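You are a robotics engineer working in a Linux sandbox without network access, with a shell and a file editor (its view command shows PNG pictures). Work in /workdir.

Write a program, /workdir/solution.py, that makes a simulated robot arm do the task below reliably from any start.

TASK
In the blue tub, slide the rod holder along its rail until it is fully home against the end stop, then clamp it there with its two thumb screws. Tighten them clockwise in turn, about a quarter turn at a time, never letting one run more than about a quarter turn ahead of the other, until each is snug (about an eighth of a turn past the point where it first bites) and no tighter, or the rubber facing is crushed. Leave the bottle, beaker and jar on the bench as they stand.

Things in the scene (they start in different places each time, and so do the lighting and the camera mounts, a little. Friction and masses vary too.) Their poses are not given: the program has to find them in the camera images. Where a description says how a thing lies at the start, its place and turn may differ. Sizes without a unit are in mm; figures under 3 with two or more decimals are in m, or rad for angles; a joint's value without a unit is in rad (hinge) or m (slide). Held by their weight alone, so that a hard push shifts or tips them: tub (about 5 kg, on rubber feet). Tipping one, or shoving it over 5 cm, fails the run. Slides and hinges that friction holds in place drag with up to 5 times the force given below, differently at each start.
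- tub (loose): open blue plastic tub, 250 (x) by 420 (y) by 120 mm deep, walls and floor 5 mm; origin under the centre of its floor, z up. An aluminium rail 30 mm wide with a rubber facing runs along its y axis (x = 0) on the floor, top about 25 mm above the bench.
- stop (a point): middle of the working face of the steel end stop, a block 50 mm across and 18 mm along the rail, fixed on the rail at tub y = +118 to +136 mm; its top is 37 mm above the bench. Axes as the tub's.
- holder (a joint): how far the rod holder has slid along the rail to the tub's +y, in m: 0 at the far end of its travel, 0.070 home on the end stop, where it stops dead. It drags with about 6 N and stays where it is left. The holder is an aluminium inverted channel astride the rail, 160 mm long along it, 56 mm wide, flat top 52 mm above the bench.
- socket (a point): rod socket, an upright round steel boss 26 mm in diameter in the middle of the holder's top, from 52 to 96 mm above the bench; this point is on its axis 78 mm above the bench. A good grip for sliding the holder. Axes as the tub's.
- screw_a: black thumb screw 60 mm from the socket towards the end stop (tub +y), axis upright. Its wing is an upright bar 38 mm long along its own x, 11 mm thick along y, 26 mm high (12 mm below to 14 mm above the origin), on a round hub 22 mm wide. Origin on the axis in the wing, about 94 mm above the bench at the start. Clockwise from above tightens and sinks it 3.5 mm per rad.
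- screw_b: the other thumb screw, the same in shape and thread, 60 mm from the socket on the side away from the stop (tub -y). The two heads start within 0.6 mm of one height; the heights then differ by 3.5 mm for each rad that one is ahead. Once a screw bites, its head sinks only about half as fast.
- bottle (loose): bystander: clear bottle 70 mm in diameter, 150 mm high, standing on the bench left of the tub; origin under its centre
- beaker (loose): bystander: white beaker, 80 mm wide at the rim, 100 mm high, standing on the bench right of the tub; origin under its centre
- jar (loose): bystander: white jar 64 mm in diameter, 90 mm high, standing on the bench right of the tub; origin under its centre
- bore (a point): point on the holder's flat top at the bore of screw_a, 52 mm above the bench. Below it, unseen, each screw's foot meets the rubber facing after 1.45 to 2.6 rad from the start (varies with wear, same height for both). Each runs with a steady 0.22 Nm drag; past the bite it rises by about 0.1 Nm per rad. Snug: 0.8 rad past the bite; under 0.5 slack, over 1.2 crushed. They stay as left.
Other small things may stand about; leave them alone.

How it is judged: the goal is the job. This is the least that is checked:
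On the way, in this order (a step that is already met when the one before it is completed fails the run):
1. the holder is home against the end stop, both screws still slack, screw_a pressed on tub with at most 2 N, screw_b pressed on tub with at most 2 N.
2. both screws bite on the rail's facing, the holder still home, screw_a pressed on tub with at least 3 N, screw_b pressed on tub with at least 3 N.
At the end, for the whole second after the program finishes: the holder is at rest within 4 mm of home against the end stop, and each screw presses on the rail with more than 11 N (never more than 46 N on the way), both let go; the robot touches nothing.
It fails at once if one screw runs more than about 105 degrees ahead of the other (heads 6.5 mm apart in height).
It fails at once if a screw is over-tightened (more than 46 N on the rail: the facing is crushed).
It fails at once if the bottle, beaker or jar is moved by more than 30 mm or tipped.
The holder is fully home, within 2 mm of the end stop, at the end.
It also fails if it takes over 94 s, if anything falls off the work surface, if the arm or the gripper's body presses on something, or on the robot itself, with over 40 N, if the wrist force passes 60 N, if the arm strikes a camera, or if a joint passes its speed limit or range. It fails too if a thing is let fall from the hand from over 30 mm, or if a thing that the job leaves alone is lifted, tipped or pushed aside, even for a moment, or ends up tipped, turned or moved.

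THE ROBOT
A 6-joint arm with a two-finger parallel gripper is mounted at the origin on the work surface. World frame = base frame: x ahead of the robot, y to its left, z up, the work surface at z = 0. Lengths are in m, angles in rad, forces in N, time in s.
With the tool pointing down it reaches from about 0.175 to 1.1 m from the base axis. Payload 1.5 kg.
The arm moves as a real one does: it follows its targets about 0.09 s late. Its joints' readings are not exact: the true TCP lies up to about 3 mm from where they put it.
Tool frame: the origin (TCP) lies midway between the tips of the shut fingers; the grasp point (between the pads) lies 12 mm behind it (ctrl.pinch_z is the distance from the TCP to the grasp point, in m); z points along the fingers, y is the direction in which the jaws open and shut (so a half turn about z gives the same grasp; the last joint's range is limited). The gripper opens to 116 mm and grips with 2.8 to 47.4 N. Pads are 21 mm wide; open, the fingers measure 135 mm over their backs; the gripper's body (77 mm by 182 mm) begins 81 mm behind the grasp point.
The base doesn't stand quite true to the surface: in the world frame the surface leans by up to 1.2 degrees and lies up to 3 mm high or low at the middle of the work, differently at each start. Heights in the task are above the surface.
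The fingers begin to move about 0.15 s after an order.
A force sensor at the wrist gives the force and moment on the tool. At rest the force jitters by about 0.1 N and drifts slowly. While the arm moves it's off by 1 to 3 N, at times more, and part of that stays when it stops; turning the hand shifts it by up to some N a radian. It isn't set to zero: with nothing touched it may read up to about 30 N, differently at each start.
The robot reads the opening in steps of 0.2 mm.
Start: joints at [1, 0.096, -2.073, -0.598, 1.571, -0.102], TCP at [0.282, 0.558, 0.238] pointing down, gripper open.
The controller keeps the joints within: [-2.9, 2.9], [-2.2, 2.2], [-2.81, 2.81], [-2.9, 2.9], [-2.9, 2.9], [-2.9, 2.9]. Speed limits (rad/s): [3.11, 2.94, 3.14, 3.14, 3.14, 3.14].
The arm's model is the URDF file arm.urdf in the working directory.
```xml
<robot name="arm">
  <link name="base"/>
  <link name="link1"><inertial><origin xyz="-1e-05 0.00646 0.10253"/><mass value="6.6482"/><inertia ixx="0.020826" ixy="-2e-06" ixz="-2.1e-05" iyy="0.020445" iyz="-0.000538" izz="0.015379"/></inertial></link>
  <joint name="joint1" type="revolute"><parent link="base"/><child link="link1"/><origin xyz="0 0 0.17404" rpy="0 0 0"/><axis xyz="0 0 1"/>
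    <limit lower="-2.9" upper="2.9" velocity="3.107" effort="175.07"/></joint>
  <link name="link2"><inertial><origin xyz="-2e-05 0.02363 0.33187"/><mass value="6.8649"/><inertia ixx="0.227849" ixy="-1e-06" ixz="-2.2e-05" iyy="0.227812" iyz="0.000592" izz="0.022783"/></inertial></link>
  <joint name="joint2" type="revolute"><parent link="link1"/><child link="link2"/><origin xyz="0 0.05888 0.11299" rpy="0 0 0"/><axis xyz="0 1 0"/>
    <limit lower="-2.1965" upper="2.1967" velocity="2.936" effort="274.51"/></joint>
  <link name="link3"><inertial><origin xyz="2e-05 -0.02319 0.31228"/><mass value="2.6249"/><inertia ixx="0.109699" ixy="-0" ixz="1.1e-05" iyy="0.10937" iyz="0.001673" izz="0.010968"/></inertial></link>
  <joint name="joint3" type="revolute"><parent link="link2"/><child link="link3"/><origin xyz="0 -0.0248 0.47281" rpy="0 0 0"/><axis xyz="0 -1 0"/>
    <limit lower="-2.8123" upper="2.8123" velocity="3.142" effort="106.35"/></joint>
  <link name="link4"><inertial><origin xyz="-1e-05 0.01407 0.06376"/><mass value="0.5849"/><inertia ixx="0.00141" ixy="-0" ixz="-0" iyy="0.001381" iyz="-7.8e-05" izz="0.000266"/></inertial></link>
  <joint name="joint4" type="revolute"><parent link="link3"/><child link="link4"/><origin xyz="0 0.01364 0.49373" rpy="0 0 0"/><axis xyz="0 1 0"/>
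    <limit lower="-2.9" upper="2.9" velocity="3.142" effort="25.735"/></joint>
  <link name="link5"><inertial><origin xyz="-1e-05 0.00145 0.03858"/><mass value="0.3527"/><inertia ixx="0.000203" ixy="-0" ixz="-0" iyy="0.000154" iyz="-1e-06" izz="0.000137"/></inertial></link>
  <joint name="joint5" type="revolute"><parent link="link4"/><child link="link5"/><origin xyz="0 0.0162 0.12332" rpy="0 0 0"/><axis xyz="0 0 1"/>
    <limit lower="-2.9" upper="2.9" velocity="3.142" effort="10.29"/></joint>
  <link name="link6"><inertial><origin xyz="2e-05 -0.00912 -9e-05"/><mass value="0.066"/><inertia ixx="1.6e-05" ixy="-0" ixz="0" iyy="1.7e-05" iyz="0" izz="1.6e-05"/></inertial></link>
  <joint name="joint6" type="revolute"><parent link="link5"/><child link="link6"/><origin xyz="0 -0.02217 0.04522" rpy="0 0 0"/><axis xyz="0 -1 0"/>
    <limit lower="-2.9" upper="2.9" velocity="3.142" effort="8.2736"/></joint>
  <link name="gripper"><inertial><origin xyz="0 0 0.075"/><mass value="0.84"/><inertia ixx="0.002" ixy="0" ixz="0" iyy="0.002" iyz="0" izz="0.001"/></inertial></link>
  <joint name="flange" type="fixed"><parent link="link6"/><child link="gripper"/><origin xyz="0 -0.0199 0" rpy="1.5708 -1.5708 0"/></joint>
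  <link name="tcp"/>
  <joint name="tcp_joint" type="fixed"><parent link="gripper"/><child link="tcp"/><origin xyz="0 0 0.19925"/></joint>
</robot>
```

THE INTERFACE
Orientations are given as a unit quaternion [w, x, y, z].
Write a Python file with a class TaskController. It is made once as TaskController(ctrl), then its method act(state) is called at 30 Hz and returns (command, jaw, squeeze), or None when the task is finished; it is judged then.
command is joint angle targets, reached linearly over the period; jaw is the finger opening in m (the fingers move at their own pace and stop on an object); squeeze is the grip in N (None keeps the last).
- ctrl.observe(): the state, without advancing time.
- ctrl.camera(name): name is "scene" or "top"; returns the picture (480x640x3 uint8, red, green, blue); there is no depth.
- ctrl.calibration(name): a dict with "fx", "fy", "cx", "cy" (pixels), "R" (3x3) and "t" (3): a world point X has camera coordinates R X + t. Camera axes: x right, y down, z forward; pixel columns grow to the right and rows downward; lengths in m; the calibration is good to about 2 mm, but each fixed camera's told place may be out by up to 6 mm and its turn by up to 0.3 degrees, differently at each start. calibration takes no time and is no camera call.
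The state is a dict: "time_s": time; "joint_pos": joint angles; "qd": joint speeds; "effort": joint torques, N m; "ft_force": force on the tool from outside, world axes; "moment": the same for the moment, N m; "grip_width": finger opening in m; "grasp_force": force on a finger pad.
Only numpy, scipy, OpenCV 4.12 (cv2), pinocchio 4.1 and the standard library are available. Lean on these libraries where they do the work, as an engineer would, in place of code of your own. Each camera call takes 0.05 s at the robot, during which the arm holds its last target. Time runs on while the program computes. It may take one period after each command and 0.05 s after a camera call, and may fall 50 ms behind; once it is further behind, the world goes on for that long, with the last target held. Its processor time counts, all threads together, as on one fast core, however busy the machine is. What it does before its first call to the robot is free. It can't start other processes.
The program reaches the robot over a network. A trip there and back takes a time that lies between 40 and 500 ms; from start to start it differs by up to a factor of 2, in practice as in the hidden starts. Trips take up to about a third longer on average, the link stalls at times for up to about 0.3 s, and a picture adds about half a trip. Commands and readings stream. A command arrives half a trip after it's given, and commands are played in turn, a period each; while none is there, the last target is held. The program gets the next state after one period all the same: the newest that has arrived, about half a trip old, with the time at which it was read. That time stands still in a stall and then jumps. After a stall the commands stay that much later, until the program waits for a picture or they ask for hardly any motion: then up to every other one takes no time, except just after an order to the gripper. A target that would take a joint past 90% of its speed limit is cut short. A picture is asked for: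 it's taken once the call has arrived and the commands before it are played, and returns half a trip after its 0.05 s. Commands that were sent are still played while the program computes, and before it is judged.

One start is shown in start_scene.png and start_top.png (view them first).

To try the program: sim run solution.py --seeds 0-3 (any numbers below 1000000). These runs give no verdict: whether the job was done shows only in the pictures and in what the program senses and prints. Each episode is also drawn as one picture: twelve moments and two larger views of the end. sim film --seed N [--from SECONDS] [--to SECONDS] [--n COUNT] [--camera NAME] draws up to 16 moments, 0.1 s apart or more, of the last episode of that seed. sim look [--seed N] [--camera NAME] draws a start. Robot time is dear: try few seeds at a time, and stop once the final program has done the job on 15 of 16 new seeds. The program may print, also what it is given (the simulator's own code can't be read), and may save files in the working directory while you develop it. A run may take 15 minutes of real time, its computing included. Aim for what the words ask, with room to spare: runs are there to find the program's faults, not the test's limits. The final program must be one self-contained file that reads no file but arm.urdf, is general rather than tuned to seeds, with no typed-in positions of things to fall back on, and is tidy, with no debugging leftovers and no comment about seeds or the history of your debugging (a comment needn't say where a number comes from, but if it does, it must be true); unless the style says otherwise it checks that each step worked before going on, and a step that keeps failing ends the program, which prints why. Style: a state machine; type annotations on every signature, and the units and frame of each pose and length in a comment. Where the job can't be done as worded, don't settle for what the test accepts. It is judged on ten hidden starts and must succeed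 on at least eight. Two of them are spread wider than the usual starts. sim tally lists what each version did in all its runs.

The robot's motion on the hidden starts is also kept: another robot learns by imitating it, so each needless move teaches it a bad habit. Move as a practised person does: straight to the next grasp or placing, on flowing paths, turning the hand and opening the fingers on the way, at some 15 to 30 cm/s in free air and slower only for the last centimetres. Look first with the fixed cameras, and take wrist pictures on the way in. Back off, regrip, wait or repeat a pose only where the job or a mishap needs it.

View /workdir/start_scene.png

View /workdir/start_top.png

```bash
cd /workdir; ls -la; cat arm.urdf; sim --help; nproc; python -c "import matplotlib; print(1)"
```

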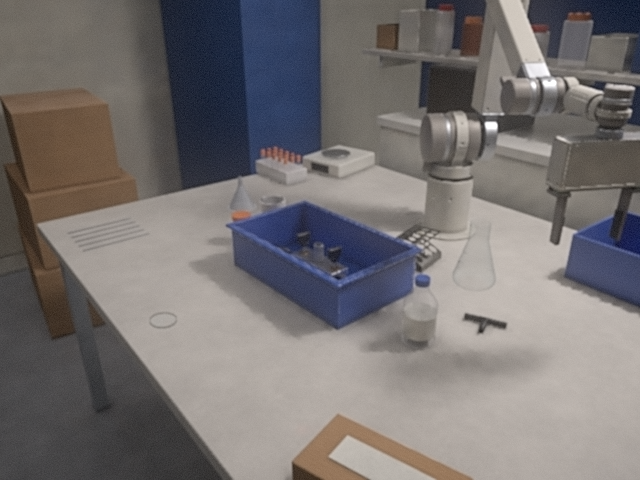

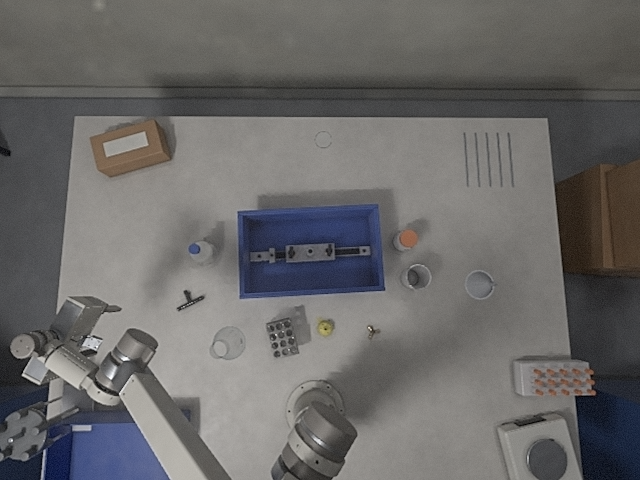

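```text
total 832
drwxr-xr-x  3 agent agent   4096 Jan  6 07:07 .
drwxr-xr-x 23 root  root    4096 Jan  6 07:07 ..
-rw-r--r--  1 agent agent   3054 Jan  1  1970 arm.urdf
drwxr-xr-x  2 agent agent   4096 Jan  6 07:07 pics
-rw-r--r--  1 agent agent 412611 Jan  1  1970 start_scene.png
-rw-r--r--  1 agent agent 420095 Jan  1  1970 start_top.png
<robot name="arm">
  <link name="base"/>
  <link name="link1"><inertial><origin xyz="-1e-05 0.00646 0.10253"/><mass value="6.6482"/><inertia ixx="0.020826" ixy="-2e-06" ixz="-2.1e-05" iyy="0.020445" iyz="-0.000538" izz="0.015379"/></inertial></link>
  <joint name="joint1" type="revolute"><parent link="base"/><child link="link1"/><origin xyz="0 0 0.17404" rpy="0 0 0"/><axis xyz="0 0 1"/>
    <limit lower="-2.9" upper="2.9" velocity="3.107" effort="175.07"/></joint>
  <link name="link2"><inertial><origin xyz="-2e-05 0.02363 0.33187"/><mass value="6.8649"/><inertia ixx="0.227849" ixy="-1e-06" ixz="-2.2e-05" iyy="0.227812" iyz="0.000592" izz="0.022783"/></inertial></link>
  <joint name="joint2" type="revolute"><parent link="link1"/><child link="link2"/><origin xyz="0 0.05888 0.11299" rpy="0 0 0"/><axis xyz="0 1 0"/>
    <limit lower="-2.1965" upper="2.1967" velocity="2.936" effort="274.51"/></joint>
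  <link name="link3"><inertial><origin xyz="2e-05 -0.02319 0.31228"/><mass value="2.6249"/><inertia ixx="0.109699" ixy="-0" ixz="1.1e-05" iyy="0.10937" iyz="0.001673" izz="0.010968"/></inertial></link>
  <joint name="joint3" type="revolute"><parent link="link2"/><child link="link3"/><origin xyz="0 -0.0248 0.47281" rpy="0 0 0"/><axis xyz="0 -1 0"/>
    <limit lower="-2.8123" upper="2.8123" velocity="3.142" effort="106.35"/></joint>
  <link name="link4"><inertial><origin xyz="-1e-05 0.01407 0.06376"/><mass value="0.5849"/><inertia ixx="0.00141" ixy="-0" ixz="-0" iyy="0.001381" iyz="-7.8e-05" izz="0.000266"/></inertial></link>
  <joint name="joint4" type="revolute"><parent link="link3"/><child link="link4"/><origin xyz="0 0.01364 0.49373" rpy="0 0 0"/><axis xyz="0 1 0"/>
    <limit lower="-2.9" upper="2.9" velocity="3.142" effort="25.735"/></joint>
  <link name="link5"><inertial><origin xyz="-1e-05 0.00145 0.03858"/><mass value="0.3527"/><inertia ixx="0.000203" ixy="-0" ixz="-0" iyy="0.000154" iyz="-1e-06" izz="0.000137"/></inertial></link>
  <joint name="joint5" type="revolute"><parent link="link4"/><child link="link5"/><origin xyz="0 0.0162 0.12332" rpy="0 0 0"/><axis xyz="0 0 1"/>
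    <limit lower="-2.9" upper="2.9" velocity="3.142" effort="10.29"/></joint>
  <link name="link6"><inertial><origin xyz="2e-05 -0.00912 -9e-05"/><mass value="0.066"/><inertia ixx="1.6e-05" ixy="-0" ixz="0" iyy="1.7e-05" iyz="0" izz="1.6e-05"/></inertial></link>
  <joint name="joint6" type="revolute"><parent link="link5"/><child link="link6"/><origin xyz="0 -0.02217 0.04522" rpy="0 0 0"/><axis xyz="0 -1 0"/>
    <limit lower="-2.9" upper="2.9" velocity="3.142" effort="8.2736"/></joint>
  <link name="gripper"><inertial><origin xyz="0 0 0.075"/><mass value="0.84"/><inertia ixx="0.002" ixy="0" ixz="0" iyy="0.002" iyz="0" izz="0.001"/></inertial></link>
  <joint name="flange" type="fixed"><parent link="link6"/><child link="gripper"/><origin xyz="0 -0.0199 0" rpy="1.5708 -1.5708 0"/></joint>
  <link name="tcp"/>
  <joint name="tcp_joint" type="fixed"><parent link="gripper"/><child link="tcp"/><origin xyz="0 0 0.19925"/></joint>
</robot>usage: sim [-h] {run,look,film,tally} ...

positional arguments:
  {run,look,film,tally}

options:
  -h, --help            show this help message and exit
4
Traceback (most recent call last):
  File "<string>", line 1, in <module>
    import matplotlib; print(1)
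    ^^^^^^^^^^^^^^^^^
ModuleNotFoundError: No module named 'matplotlib'
```

```bash
cd /workdir; sim run --help; sim look --help; sim film --help; ls pics; python -c "
import cv2
a=cv2.imread('start_top.png')[190:310,225:400]; b=cv2.imread('start_scene.png')[195:335,220:425]
cv2.imwrite('/tmp/a.png',cv2.resize(a,None,fx=7,fy=7,interpolation=cv2.INTER_CUBIC));cv2.imwrite('/tmp/b.png',cv2.resize(b,None,fx=6,fy=6,interpolation=cv2.INTER_CUBIC))"
```

View /tmp/a.png

View /tmp/b.png

```text
usage: sim run [-h] [--seeds SEEDS] [--film] program

positional arguments:
  program

options:
  -h, --help     show this help message and exit
  --seeds SEEDS
  --film
usage: sim look [-h] [--seed SEED] [--camera CAMERA]

options:
  -h, --help       show this help message and exit
  --seed SEED
  --camera CAMERA
usage: sim film [-h] [--seed SEED] [--from START] [--to STOP] [--n N]
                [--camera CAMERA]

options:
  -h, --help       show this help message and exit
  --seed SEED
  --from START
  --to STOP
  --n N
  --camera CAMERA
```

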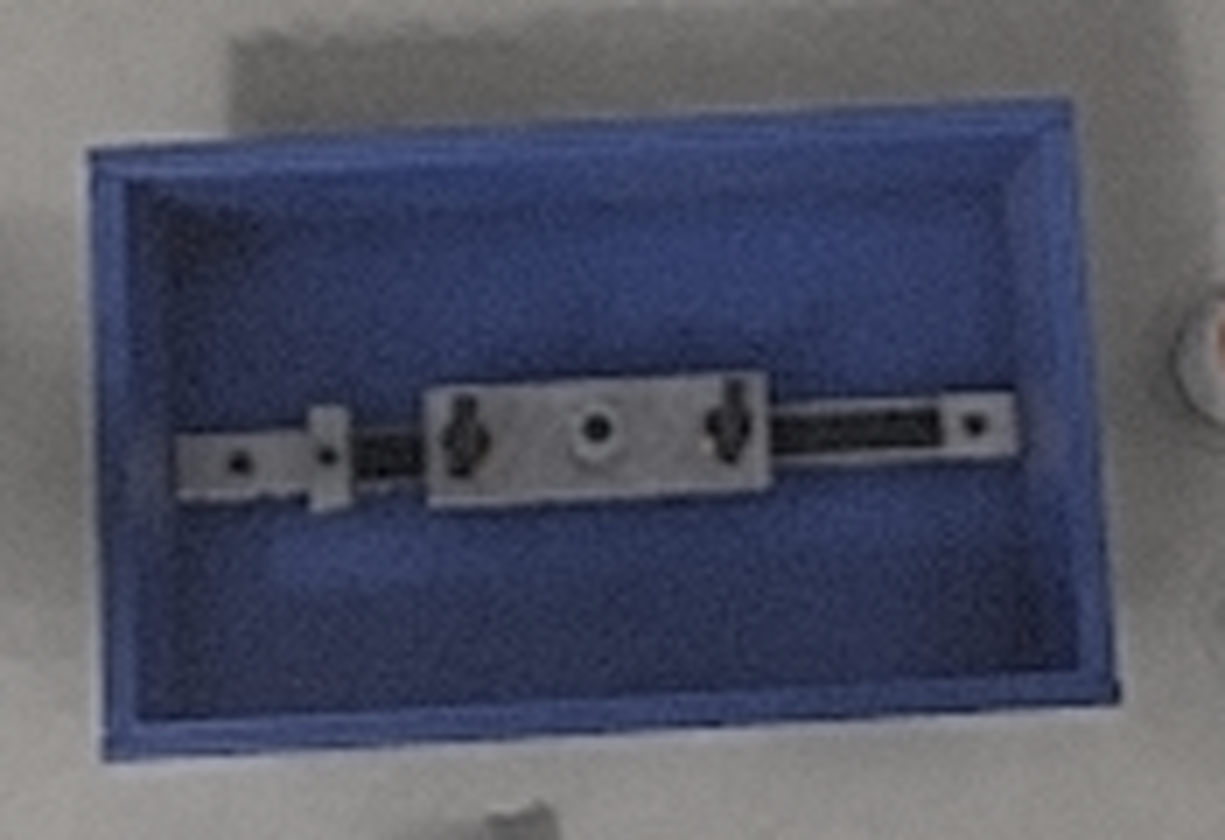

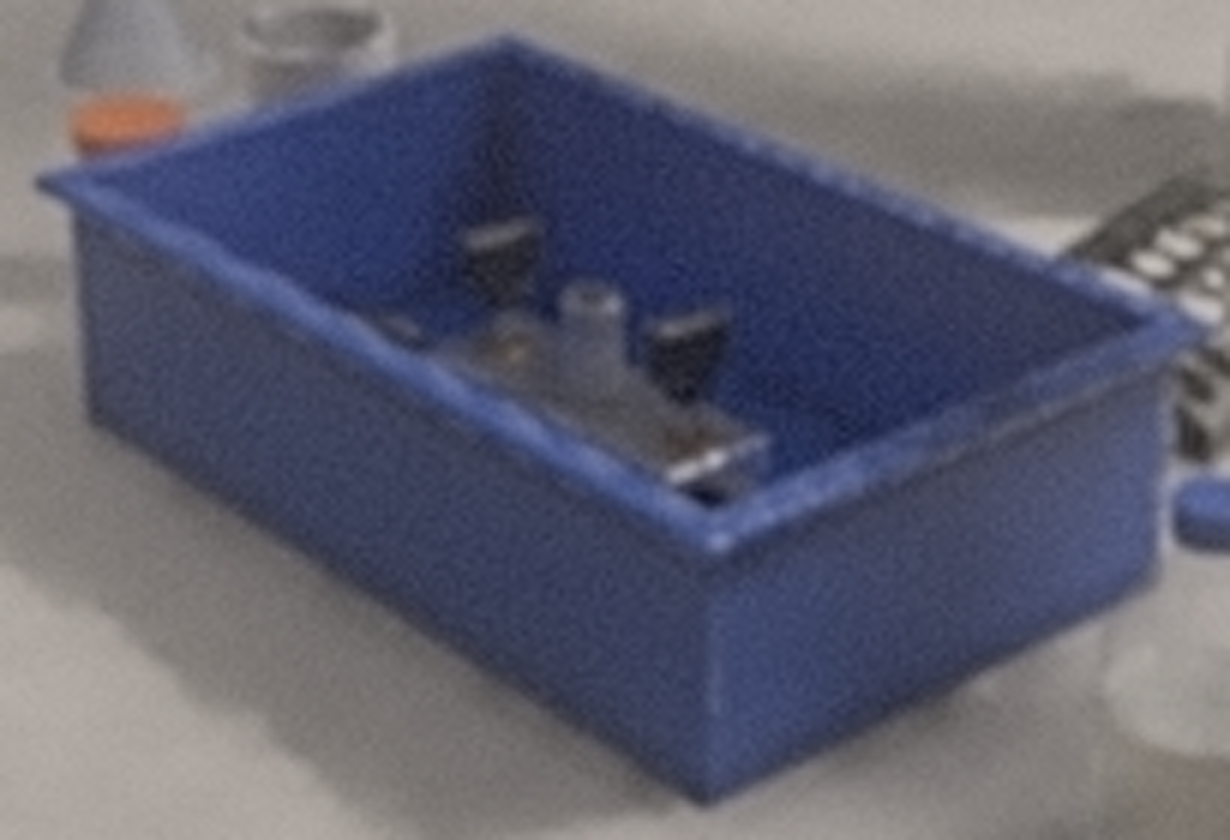

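```bash
cd /workdir; mkdir -p data; cat > grab.py <<'E'
import numpy as np, pickle, os, time
class TaskController:
    def __init__(s, ctrl):
        s.c=ctrl; s.n=0; s.log=[]
        print([a for a in dir(ctrl) if not a.startswith('_')], ctrl.pinch_z)
    def act(s, st):
        if s.n==0:
            s.d={'cal':{n:s.c.calibration(n) for n in('top','scene')},'top':[],'scene':[]}
            t0=s.c.observe()['time_s']
            for i in range(3):
                for n in('top','scene'): s.d[n].append(s.c.camera(n))
            print(t0,s.c.observe()['time_s']); s.q=st['joint_pos']
        s.n+=1; s.log.append(st)
        if s.n>15:
            s.d['log']=s.log
            k=len(os.listdir('/workdir/data')); pickle.dump(s.d,open(f'/workdir/data/g{int(time.time()*1000)}.pkl','wb'))
            print(st); print(s.d['cal']); return None
        return s.q,0.116,None
E
time sim run grab.py --seeds 0-7; ls data pics
```

```text
seed 0: ran (2.76 s)
  peaks (forces smoothed over 0.04 s; joint_speed as a share of its limit): {'wrist_N': 0.02, 'joint_speed': 0.0}
  printed:
    ['IKError', 'calibration', 'camera', 'observe', 'pinch_z'] 0.0115
    0.0 0.8833
    {'time_s': 1.3833, 'joint_pos': array([ 0.99950272,  0.09601795, -2.07383064, -0.59747587,  1.57080402,
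           -0.10249929]), 'qd': array([ 2.80678388e-05,  1.33138285e-03,  3.24050362e-04, -1.02582253e-04,
            6.16962661e-04, -3.95278155e-04]), 'effort': array([-6.86310806e-02, -3.12214041e+01,  1.53317021e+01, -2.24596078e+00,
           -1.76417003e-02, -2.00675895e-03]), 'ft_force': array([  7.95119207,  15.26279279, -25.66793562]), 'moment': array([ 0.35561162, -0.45957704, -0.15776018]), 'grasp_force': 0.0, 'grip_width': 0.115928}
    {'top': {'fx': 367.7157041048092, 'fy': 367.7157041048092, 'cx': 317.9534137594842, 'cy': 239.82404021148452, 'R': array([[-0.00733543, -0.99993063, -0.00921517],
           [-0.99231952,  0.00841696, -0.12341442],
           [ 0.12348342,  0.0082391 , -0.99231243]]), 't': array([-0.005577  ,  0.5387682 ,  1.18392223])}, 'scene': {'fx': 546.3439732531845, 'fy': 546.3439732531845, 'cx': 310.14614440011474, 'cy': 248.02690698600054, 'R': array([[-0.81536543,  0.57873336,  0.01571313],
           [ 0.25352193,  0.38131896, -0.88900084],
           [-0.52048616, -0.72087693, -0.45763589]]), 't': array([ 0.41597676, -0.0654896 ,  1.70274275])}}
seed 1: ran (2.74 s)
  peaks (forces smoothed over 0.04 s; joint_speed as a share of its limit): {'wrist_N': 0.04, 'joint_speed': 0.0}
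  printed:
    ['IKError', 'calibration', 'camera', 'observe', 'pinch_z'] 0.0115
    0.0 0.8667
    {'time_s': 1.3583, 'joint_pos': array([ 0.99950849,  0.09600778, -2.07383783, -0.5974731 ,  1.57081132,
           -0.10250014]), 'qd': array([ 3.70741731e-05,  8.45176974e-04, -1.44221397e-03, -5.81388010e-04,
            1.85363778e-03, -3.46752111e-04]), 'effort': array([-3.47854843e-01, -1.84316364e+01,  1.55092689e+01, -2.27038565e+00,
           -1.51202337e-02,  2.18882227e-03]), 'ft_force': array([  2.22432227, -14.62154148,  -6.67816421]), 'moment': array([-0.15870226,  0.06948644, -0.18834178]), 'grasp_force': 0.0, 'grip_width': 0.115928}
    {'top': {'fx': 367.7157041048092, 'fy': 367.7157041048092, 'cx': 317.9534137594842, 'cy': 239.82404021148452, 'R': array([[-2.00684394e-02, -9.99796559e-01, -2.02427704e-03],
           [-9.93012441e-01,  2.01676830e-02, -1.16273631e-01],
           [ 1.16290801e-01, -3.23298040e-04, -9.93215155e-01]]), 't': array([0.01631485, 0.53523496, 1.20794241])}, 'scene': {'fx': 546.3439732531845, 'fy': 546.3439732531845, 'cx': 310.14614440011474, 'cy': 248.02690698600054, 'R': array([[-0.80665867,  0.59068913,  0.01970118],
           [ 0.23896852,  0.35646625, -0.90323079],
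           [-0.54055142, -0.72389099, -0.4287027 ]]), 't': array([ 0.40986876, -0.06974354,  1.68000492])}}
seed 2: ran (2.75 s)
  peaks (forces smoothed over 0.04 s; joint_speed as a share of its limit): {'wrist_N': 0.02, 'joint_speed': 0.0}
  printed:
    ['IKError', 'calibration', 'camera', 'observe', 'pinch_z'] 0.0115
    0.0 0.8833
    {'time_s': 1.3833, 'joint_pos': array([ 0.99949973,  0.09602079, -2.07382797, -0.59747693,  1.57080567,
           -0.10249946]), 'qd': array([-5.63535795e-04,  2.36704839e-04, -4.32953096e-04,  1.63516804e-03,
           -4.68311776e-05, -1.65713971e-04]), 'effort': array([ 1.33491549e-02, -3.14096645e+01,  2.19030920e+01, -2.23939271e+00,
           -7.85503043e-03,  3.80789011e-03]), 'ft_force': array([ -0.51323617,  -5.63283143, -21.97352188]), 'moment': array([ 0.22708098,  0.28161125, -0.08213191]), 'grasp_force': 0.0, 'grip_width': 0.115928}
    {'top': {'fx': 367.7157041048092, 'fy': 367.7157041048092, 'cx': 317.9534137594842, 'cy': 239.82404021148452, 'R': array([[ 0.01445175, -0.99981855,  0.01241056],
           [-0.99116037, -0.01596144, -0.13170553],
           [ 0.13187972, -0.01039748, -0.99121119]]), 't': array([-0.01721093,  0.54065703,  1.20326937])}, 'scene': {'fx': 546.3439732531845, 'fy': 546.3439732531845, 'cx': 310.14614440011474, 'cy': 248.02690698600054, 'R': array([[-0.81039415,  0.58560363, -0.01815815],
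           [ 0.27854274,  0.35782818, -0.89127602],
           [-0.51543697, -0.72734269, -0.4530975 ]]), 't': array([ 0.43771371, -0.08790622,  1.70618693])}}
seed 3: ran (2.78 s)
  peaks (forces smoothed over 0.04 s; joint_speed as a share of its limit): {'wrist_N': 0.02, 'joint_speed': 0.0}
  printed:
    ['IKError', 'calibration', 'camera', 'observe', 'pinch_z'] 0.0115
    0.0 0.8917
    {'time_s': 1.3917, 'joint_pos': array([ 0.99949046,  0.09602409, -2.07382706, -0.59747574,  1.57079605,
           -0.10250017]), 'qd': array([-0.00059905,  0.00076053, -0.00100949, -0.00135216,  0.00024226,
            0.00040643]), 'effort': array([ 3.66158128e-01, -3.15041825e+01,  1.52612714e+01, -2.24343363e+00,
            2.01690919e-03,  5.21924656e-03]), 'ft_force': array([7.22444733, 0.01075177, 0.66577747]), 'moment': array([ 0.00554272, -0.09910563, -0.04087358]), 'grasp_force': 0.0, 'grip_width': 0.115928}
    {'top': {'fx': 367.7157041048092, 'fy': 367.7157041048092, 'cx': 317.9534137594842, 'cy': 239.82404021148452, 'R': array([[ 0.02352148, -0.99964104, -0.01282673],
           [-0.99268192, -0.02183378, -0.11876826],
           [ 0.11844558,  0.01552647, -0.99283915]]), 't': array([0.00488205, 0.5168187 , 1.20799897])}, 'scene': {'fx': 546.3439732531845, 'fy': 546.3439732531845, 'cx': 310.14614440011474, 'cy': 248.02690698600054, 'R': array([[-0.81138728,  0.58416884, -0.01993628],
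           [ 0.28192624,  0.36125076, -0.88882815],
           [-0.51202371, -0.72680442, -0.4578068 ]]), 't': array([ 0.43760035, -0.08766513,  1.69270232])}}
seed 4: ran (2.99 s)
  peaks (forces smoothed over 0.04 s; joint_speed as a share of its limit): {'wrist_N': 0.03, 'joint_speed': 0.0}
  printed:
    ['IKError', 'calibration', 'camera', 'observe', 'pinch_z'] 0.0115
    0.0 1.0417
    {'time_s': 1.55, 'joint_pos': array([ 0.99950679,  0.09600746, -2.07383548, -0.59747287,  1.57080731,
           -0.10250085]), 'qd': array([-7.08699811e-06,  4.47231740e-04, -1.63141518e-03,  1.01956027e-03,
           -5.67690230e-04,  4.28102866e-04]), 'effort': array([-2.25413605e-01, -3.03486932e+01,  1.55065926e+01, -2.26498582e+00,
           -1.12891520e-02,  3.99988372e-04]), 'ft_force': array([-18.03447691,  -1.46346564,  -5.42566524]), 'moment': array([ 0.01811729,  0.55992613, -0.21268734]), 'grasp_force': 0.0, 'grip_width': 0.115928}
    {'top': {'fx': 367.7157041048092, 'fy': 367.7157041048092, 'cx': 317.9534137594842, 'cy': 239.82404021148452, 'R': array([[ 0.01180153, -0.99987556, -0.01046883],
           [-0.99227512, -0.01041752, -0.12361861],
           [ 0.12349417,  0.01184685, -0.99227458]]), 't': array([0.00460244, 0.54009953, 1.21041916])}, 'scene': {'fx': 546.3439732531845, 'fy': 546.3439732531845, 'cx': 310.14614440011474, 'cy': 248.02690698600054, 'R': array([[-8.03059859e-01,  5.95898204e-01,  4.39999393e-04],
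           [ 2.51873645e-01,  3.40105515e-01, -9.06028645e-01],
           [-5.40050489e-01, -7.27484411e-01, -4.23216139e-01]]), 't': array([ 0.39787717, -0.05740625,  1.72563815])}}
seed 5: ran (2.69 s)
  peaks (forces smoothed over 0.04 s; joint_speed as a share of its limit): {'wrist_N': 0.02, 'joint_speed': 0.0}
  printed:
    ['IKError', 'calibration', 'camera', 'observe', 'pinch_z'] 0.0115
    0.0 0.8417
    {'time_s': 1.3333, 'joint_pos': array([ 0.99950232,  0.09602061, -2.07382547, -0.59747527,  1.57080639,
           -0.1025002 ]), 'qd': array([-0.00075707, -0.00068007, -0.00085969, -0.00056912, -0.00015102,
           -0.00126976]), 'effort': array([-9.58580217e-02, -1.91568438e+01,  2.18862802e+01, -2.24597749e+00,
           -3.34092881e-03, -9.54678352e-03]), 'ft_force': array([  3.45176017, -17.9774118 ,  -3.58043481]), 'moment': array([-1.0870228 , -0.35758751,  0.74367745]), 'grasp_force': 0.0, 'grip_width': 0.115928}
    {'top': {'fx': 367.7157041048092, 'fy': 367.7157041048092, 'cx': 317.9534137594842, 'cy': 239.82404021148452, 'R': array([[-1.61381573e-02, -9.99869665e-01, -4.61507004e-04],
           [-9.92765744e-01,  1.60784182e-02, -1.18985972e-01],
           [ 1.18977884e-01, -1.46204598e-03, -9.92895828e-01]]), 't': array([0.00160264, 0.52694353, 1.19586864])}, 'scene': {'fx': 546.3439732531845, 'fy': 546.3439732531845, 'cx': 310.14614440011474, 'cy': 248.02690698600054, 'R': array([[-0.82621885,  0.56241296,  0.03246653],
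           [ 0.22781723,  0.38627436, -0.89380727],
           [-0.51522978, -0.73108398, -0.44727451]]), 't': array([ 0.44875503, -0.04085047,  1.68524682])}}
seed 6: ran (2.85 s)
  peaks (forces smoothed over 0.04 s; joint_speed as a share of its limit): {'wrist_N': 0.02, 'joint_speed': 0.0}
  printed:
    ['IKError', 'calibration', 'camera', 'observe', 'pinch_z'] 0.0115
    0.0 0.8167
    {'time_s': 1.3167, 'joint_pos': array([ 0.99950766,  0.0960079 , -2.07383468, -0.59747513,  1.57081121,
           -0.10249881]), 'qd': array([7.99053458e-04, 8.06313100e-04, 7.31609703e-04, 7.65500999e-05,
           1.55477556e-04, 9.00566504e-05]), 'effort': array([-3.26363561e-01, -1.85919931e+01,  1.54626606e+01, -2.25634511e+00,
           -6.85195484e-03,  5.37018082e-03]), 'ft_force': array([-8.132642  , 20.48074634,  2.34825563]), 'moment': array([0.52327624, 0.19943906, 0.04965924]), 'grasp_force': 0.0, 'grip_width': 0.115928}
    {'top': {'fx': 367.7157041048092, 'fy': 367.7157041048092, 'cx': 317.9534137594842, 'cy': 239.82404021148452, 'R': array([[ 1.27074054e-02, -9.99919071e-01, -6.11663363e-04],
           [-9.95500378e-01, -1.25938005e-02, -9.39169478e-02],
           [ 9.39016439e-02,  1.80235184e-03, -9.95579848e-01]]), 't': array([-0.01863343,  0.54144787,  1.21163977])}, 'scene': {'fx': 546.3439732531845, 'fy': 546.3439732531845, 'cx': 310.14614440011474, 'cy': 248.02690698600054, 'R': array([[-0.81258464,  0.58265748,  0.01471282],
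           [ 0.24701324,  0.36713369, -0.89677049],
           [-0.5279116 , -0.72506767, -0.44225131]]), 't': array([ 0.41898395, -0.06309008,  1.69963367])}}
seed 7: ran (2.79 s)
  peaks (forces smoothed over 0.04 s; joint_speed as a share of its limit): {'wrist_N': 0.02, 'joint_speed': 0.0}
  printed:
    ['IKError', 'calibration', 'camera', 'observe', 'pinch_z'] 0.0115
    0.0 0.7917
    {'time_s': 1.275, 'joint_pos': array([ 0.99949779,  0.09602535, -2.07382738, -0.59747883,  1.57080436,
           -0.10250074]), 'qd': array([ 4.91924124e-05, -1.11813351e-03, -1.48771457e-03,  2.49766783e-05,
           -1.20004301e-03,  3.32203557e-04]), 'effort': array([ 9.90880307e-02, -1.92688225e+01,  1.52248436e+01, -2.24103683e+00,
           -3.12960484e-03,  2.85447072e-03]), 'ft_force': array([  4.23035399, -14.28828342,   1.5624255 ]), 'moment': array([-0.29764747, -0.09592371, -0.01271723]), 'grasp_force': 0.0, 'grip_width': 0.115928}
    {'top': {'fx': 367.7157041048092, 'fy': 367.7157041048092, 'cx': 317.9534137594842, 'cy': 239.82404021148452, 'R': array([[ 0.02987089, -0.9991492 , -0.02843611],
           [-0.98893165, -0.02540508, -0.14618064],
           [ 0.14533385,  0.03248791, -0.98884913]]), 't': array([-3.43990928e-04,  5.32789479e-01,  1.17865924e+00])}, 'scene': {'fx': 546.3439732531845, 'fy': 546.3439732531845, 'cx': 310.14614440011474, 'cy': 248.02690698600054, 'R': array([[-0.81170823,  0.58371668, -0.02011427],
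           [ 0.27514083,  0.35177533, -0.89473551],
           [-0.51519634, -0.73179844, -0.44614323]]), 't': array([ 0.43322386, -0.0733901 ,  1.66510623])}}
seed 0 drawn, picture: /workdir/pics/film_8_0.png
seed 1 drawn, picture: /workdir/pics/film_8_1.png
seed 2 drawn, picture: /workdir/pics/film_8_2.png
seed 3 drawn, picture: /workdir/pics/film_8_3.png
seed 4 drawn, picture: /workdir/pics/film_8_4.png
seed 5 drawn, picture: /workdir/pics/film_8_5.png
seed 6 drawn, picture: /workdir/pics/film_8_6.png
seed 7 drawn, picture: /workdir/pics/film_8_7.png
8 run
data:
g1799219266312.pkl
g1799219266644.pkl
g1799219266656.pkl
g1799219266685.pkl
g1799219274162.pkl
g1799219274551.pkl
g1799219274578.pkl
g1799219275157.pkl

pics:
film_8_0.png
film_8_1.png
film_8_2.png
film_8_3.png
film_8_4.png
film_8_5.png
film_8_6.png
film_8_7.png

real	0m23.085s
user	0m0.036s
sys	0m0.000s
```

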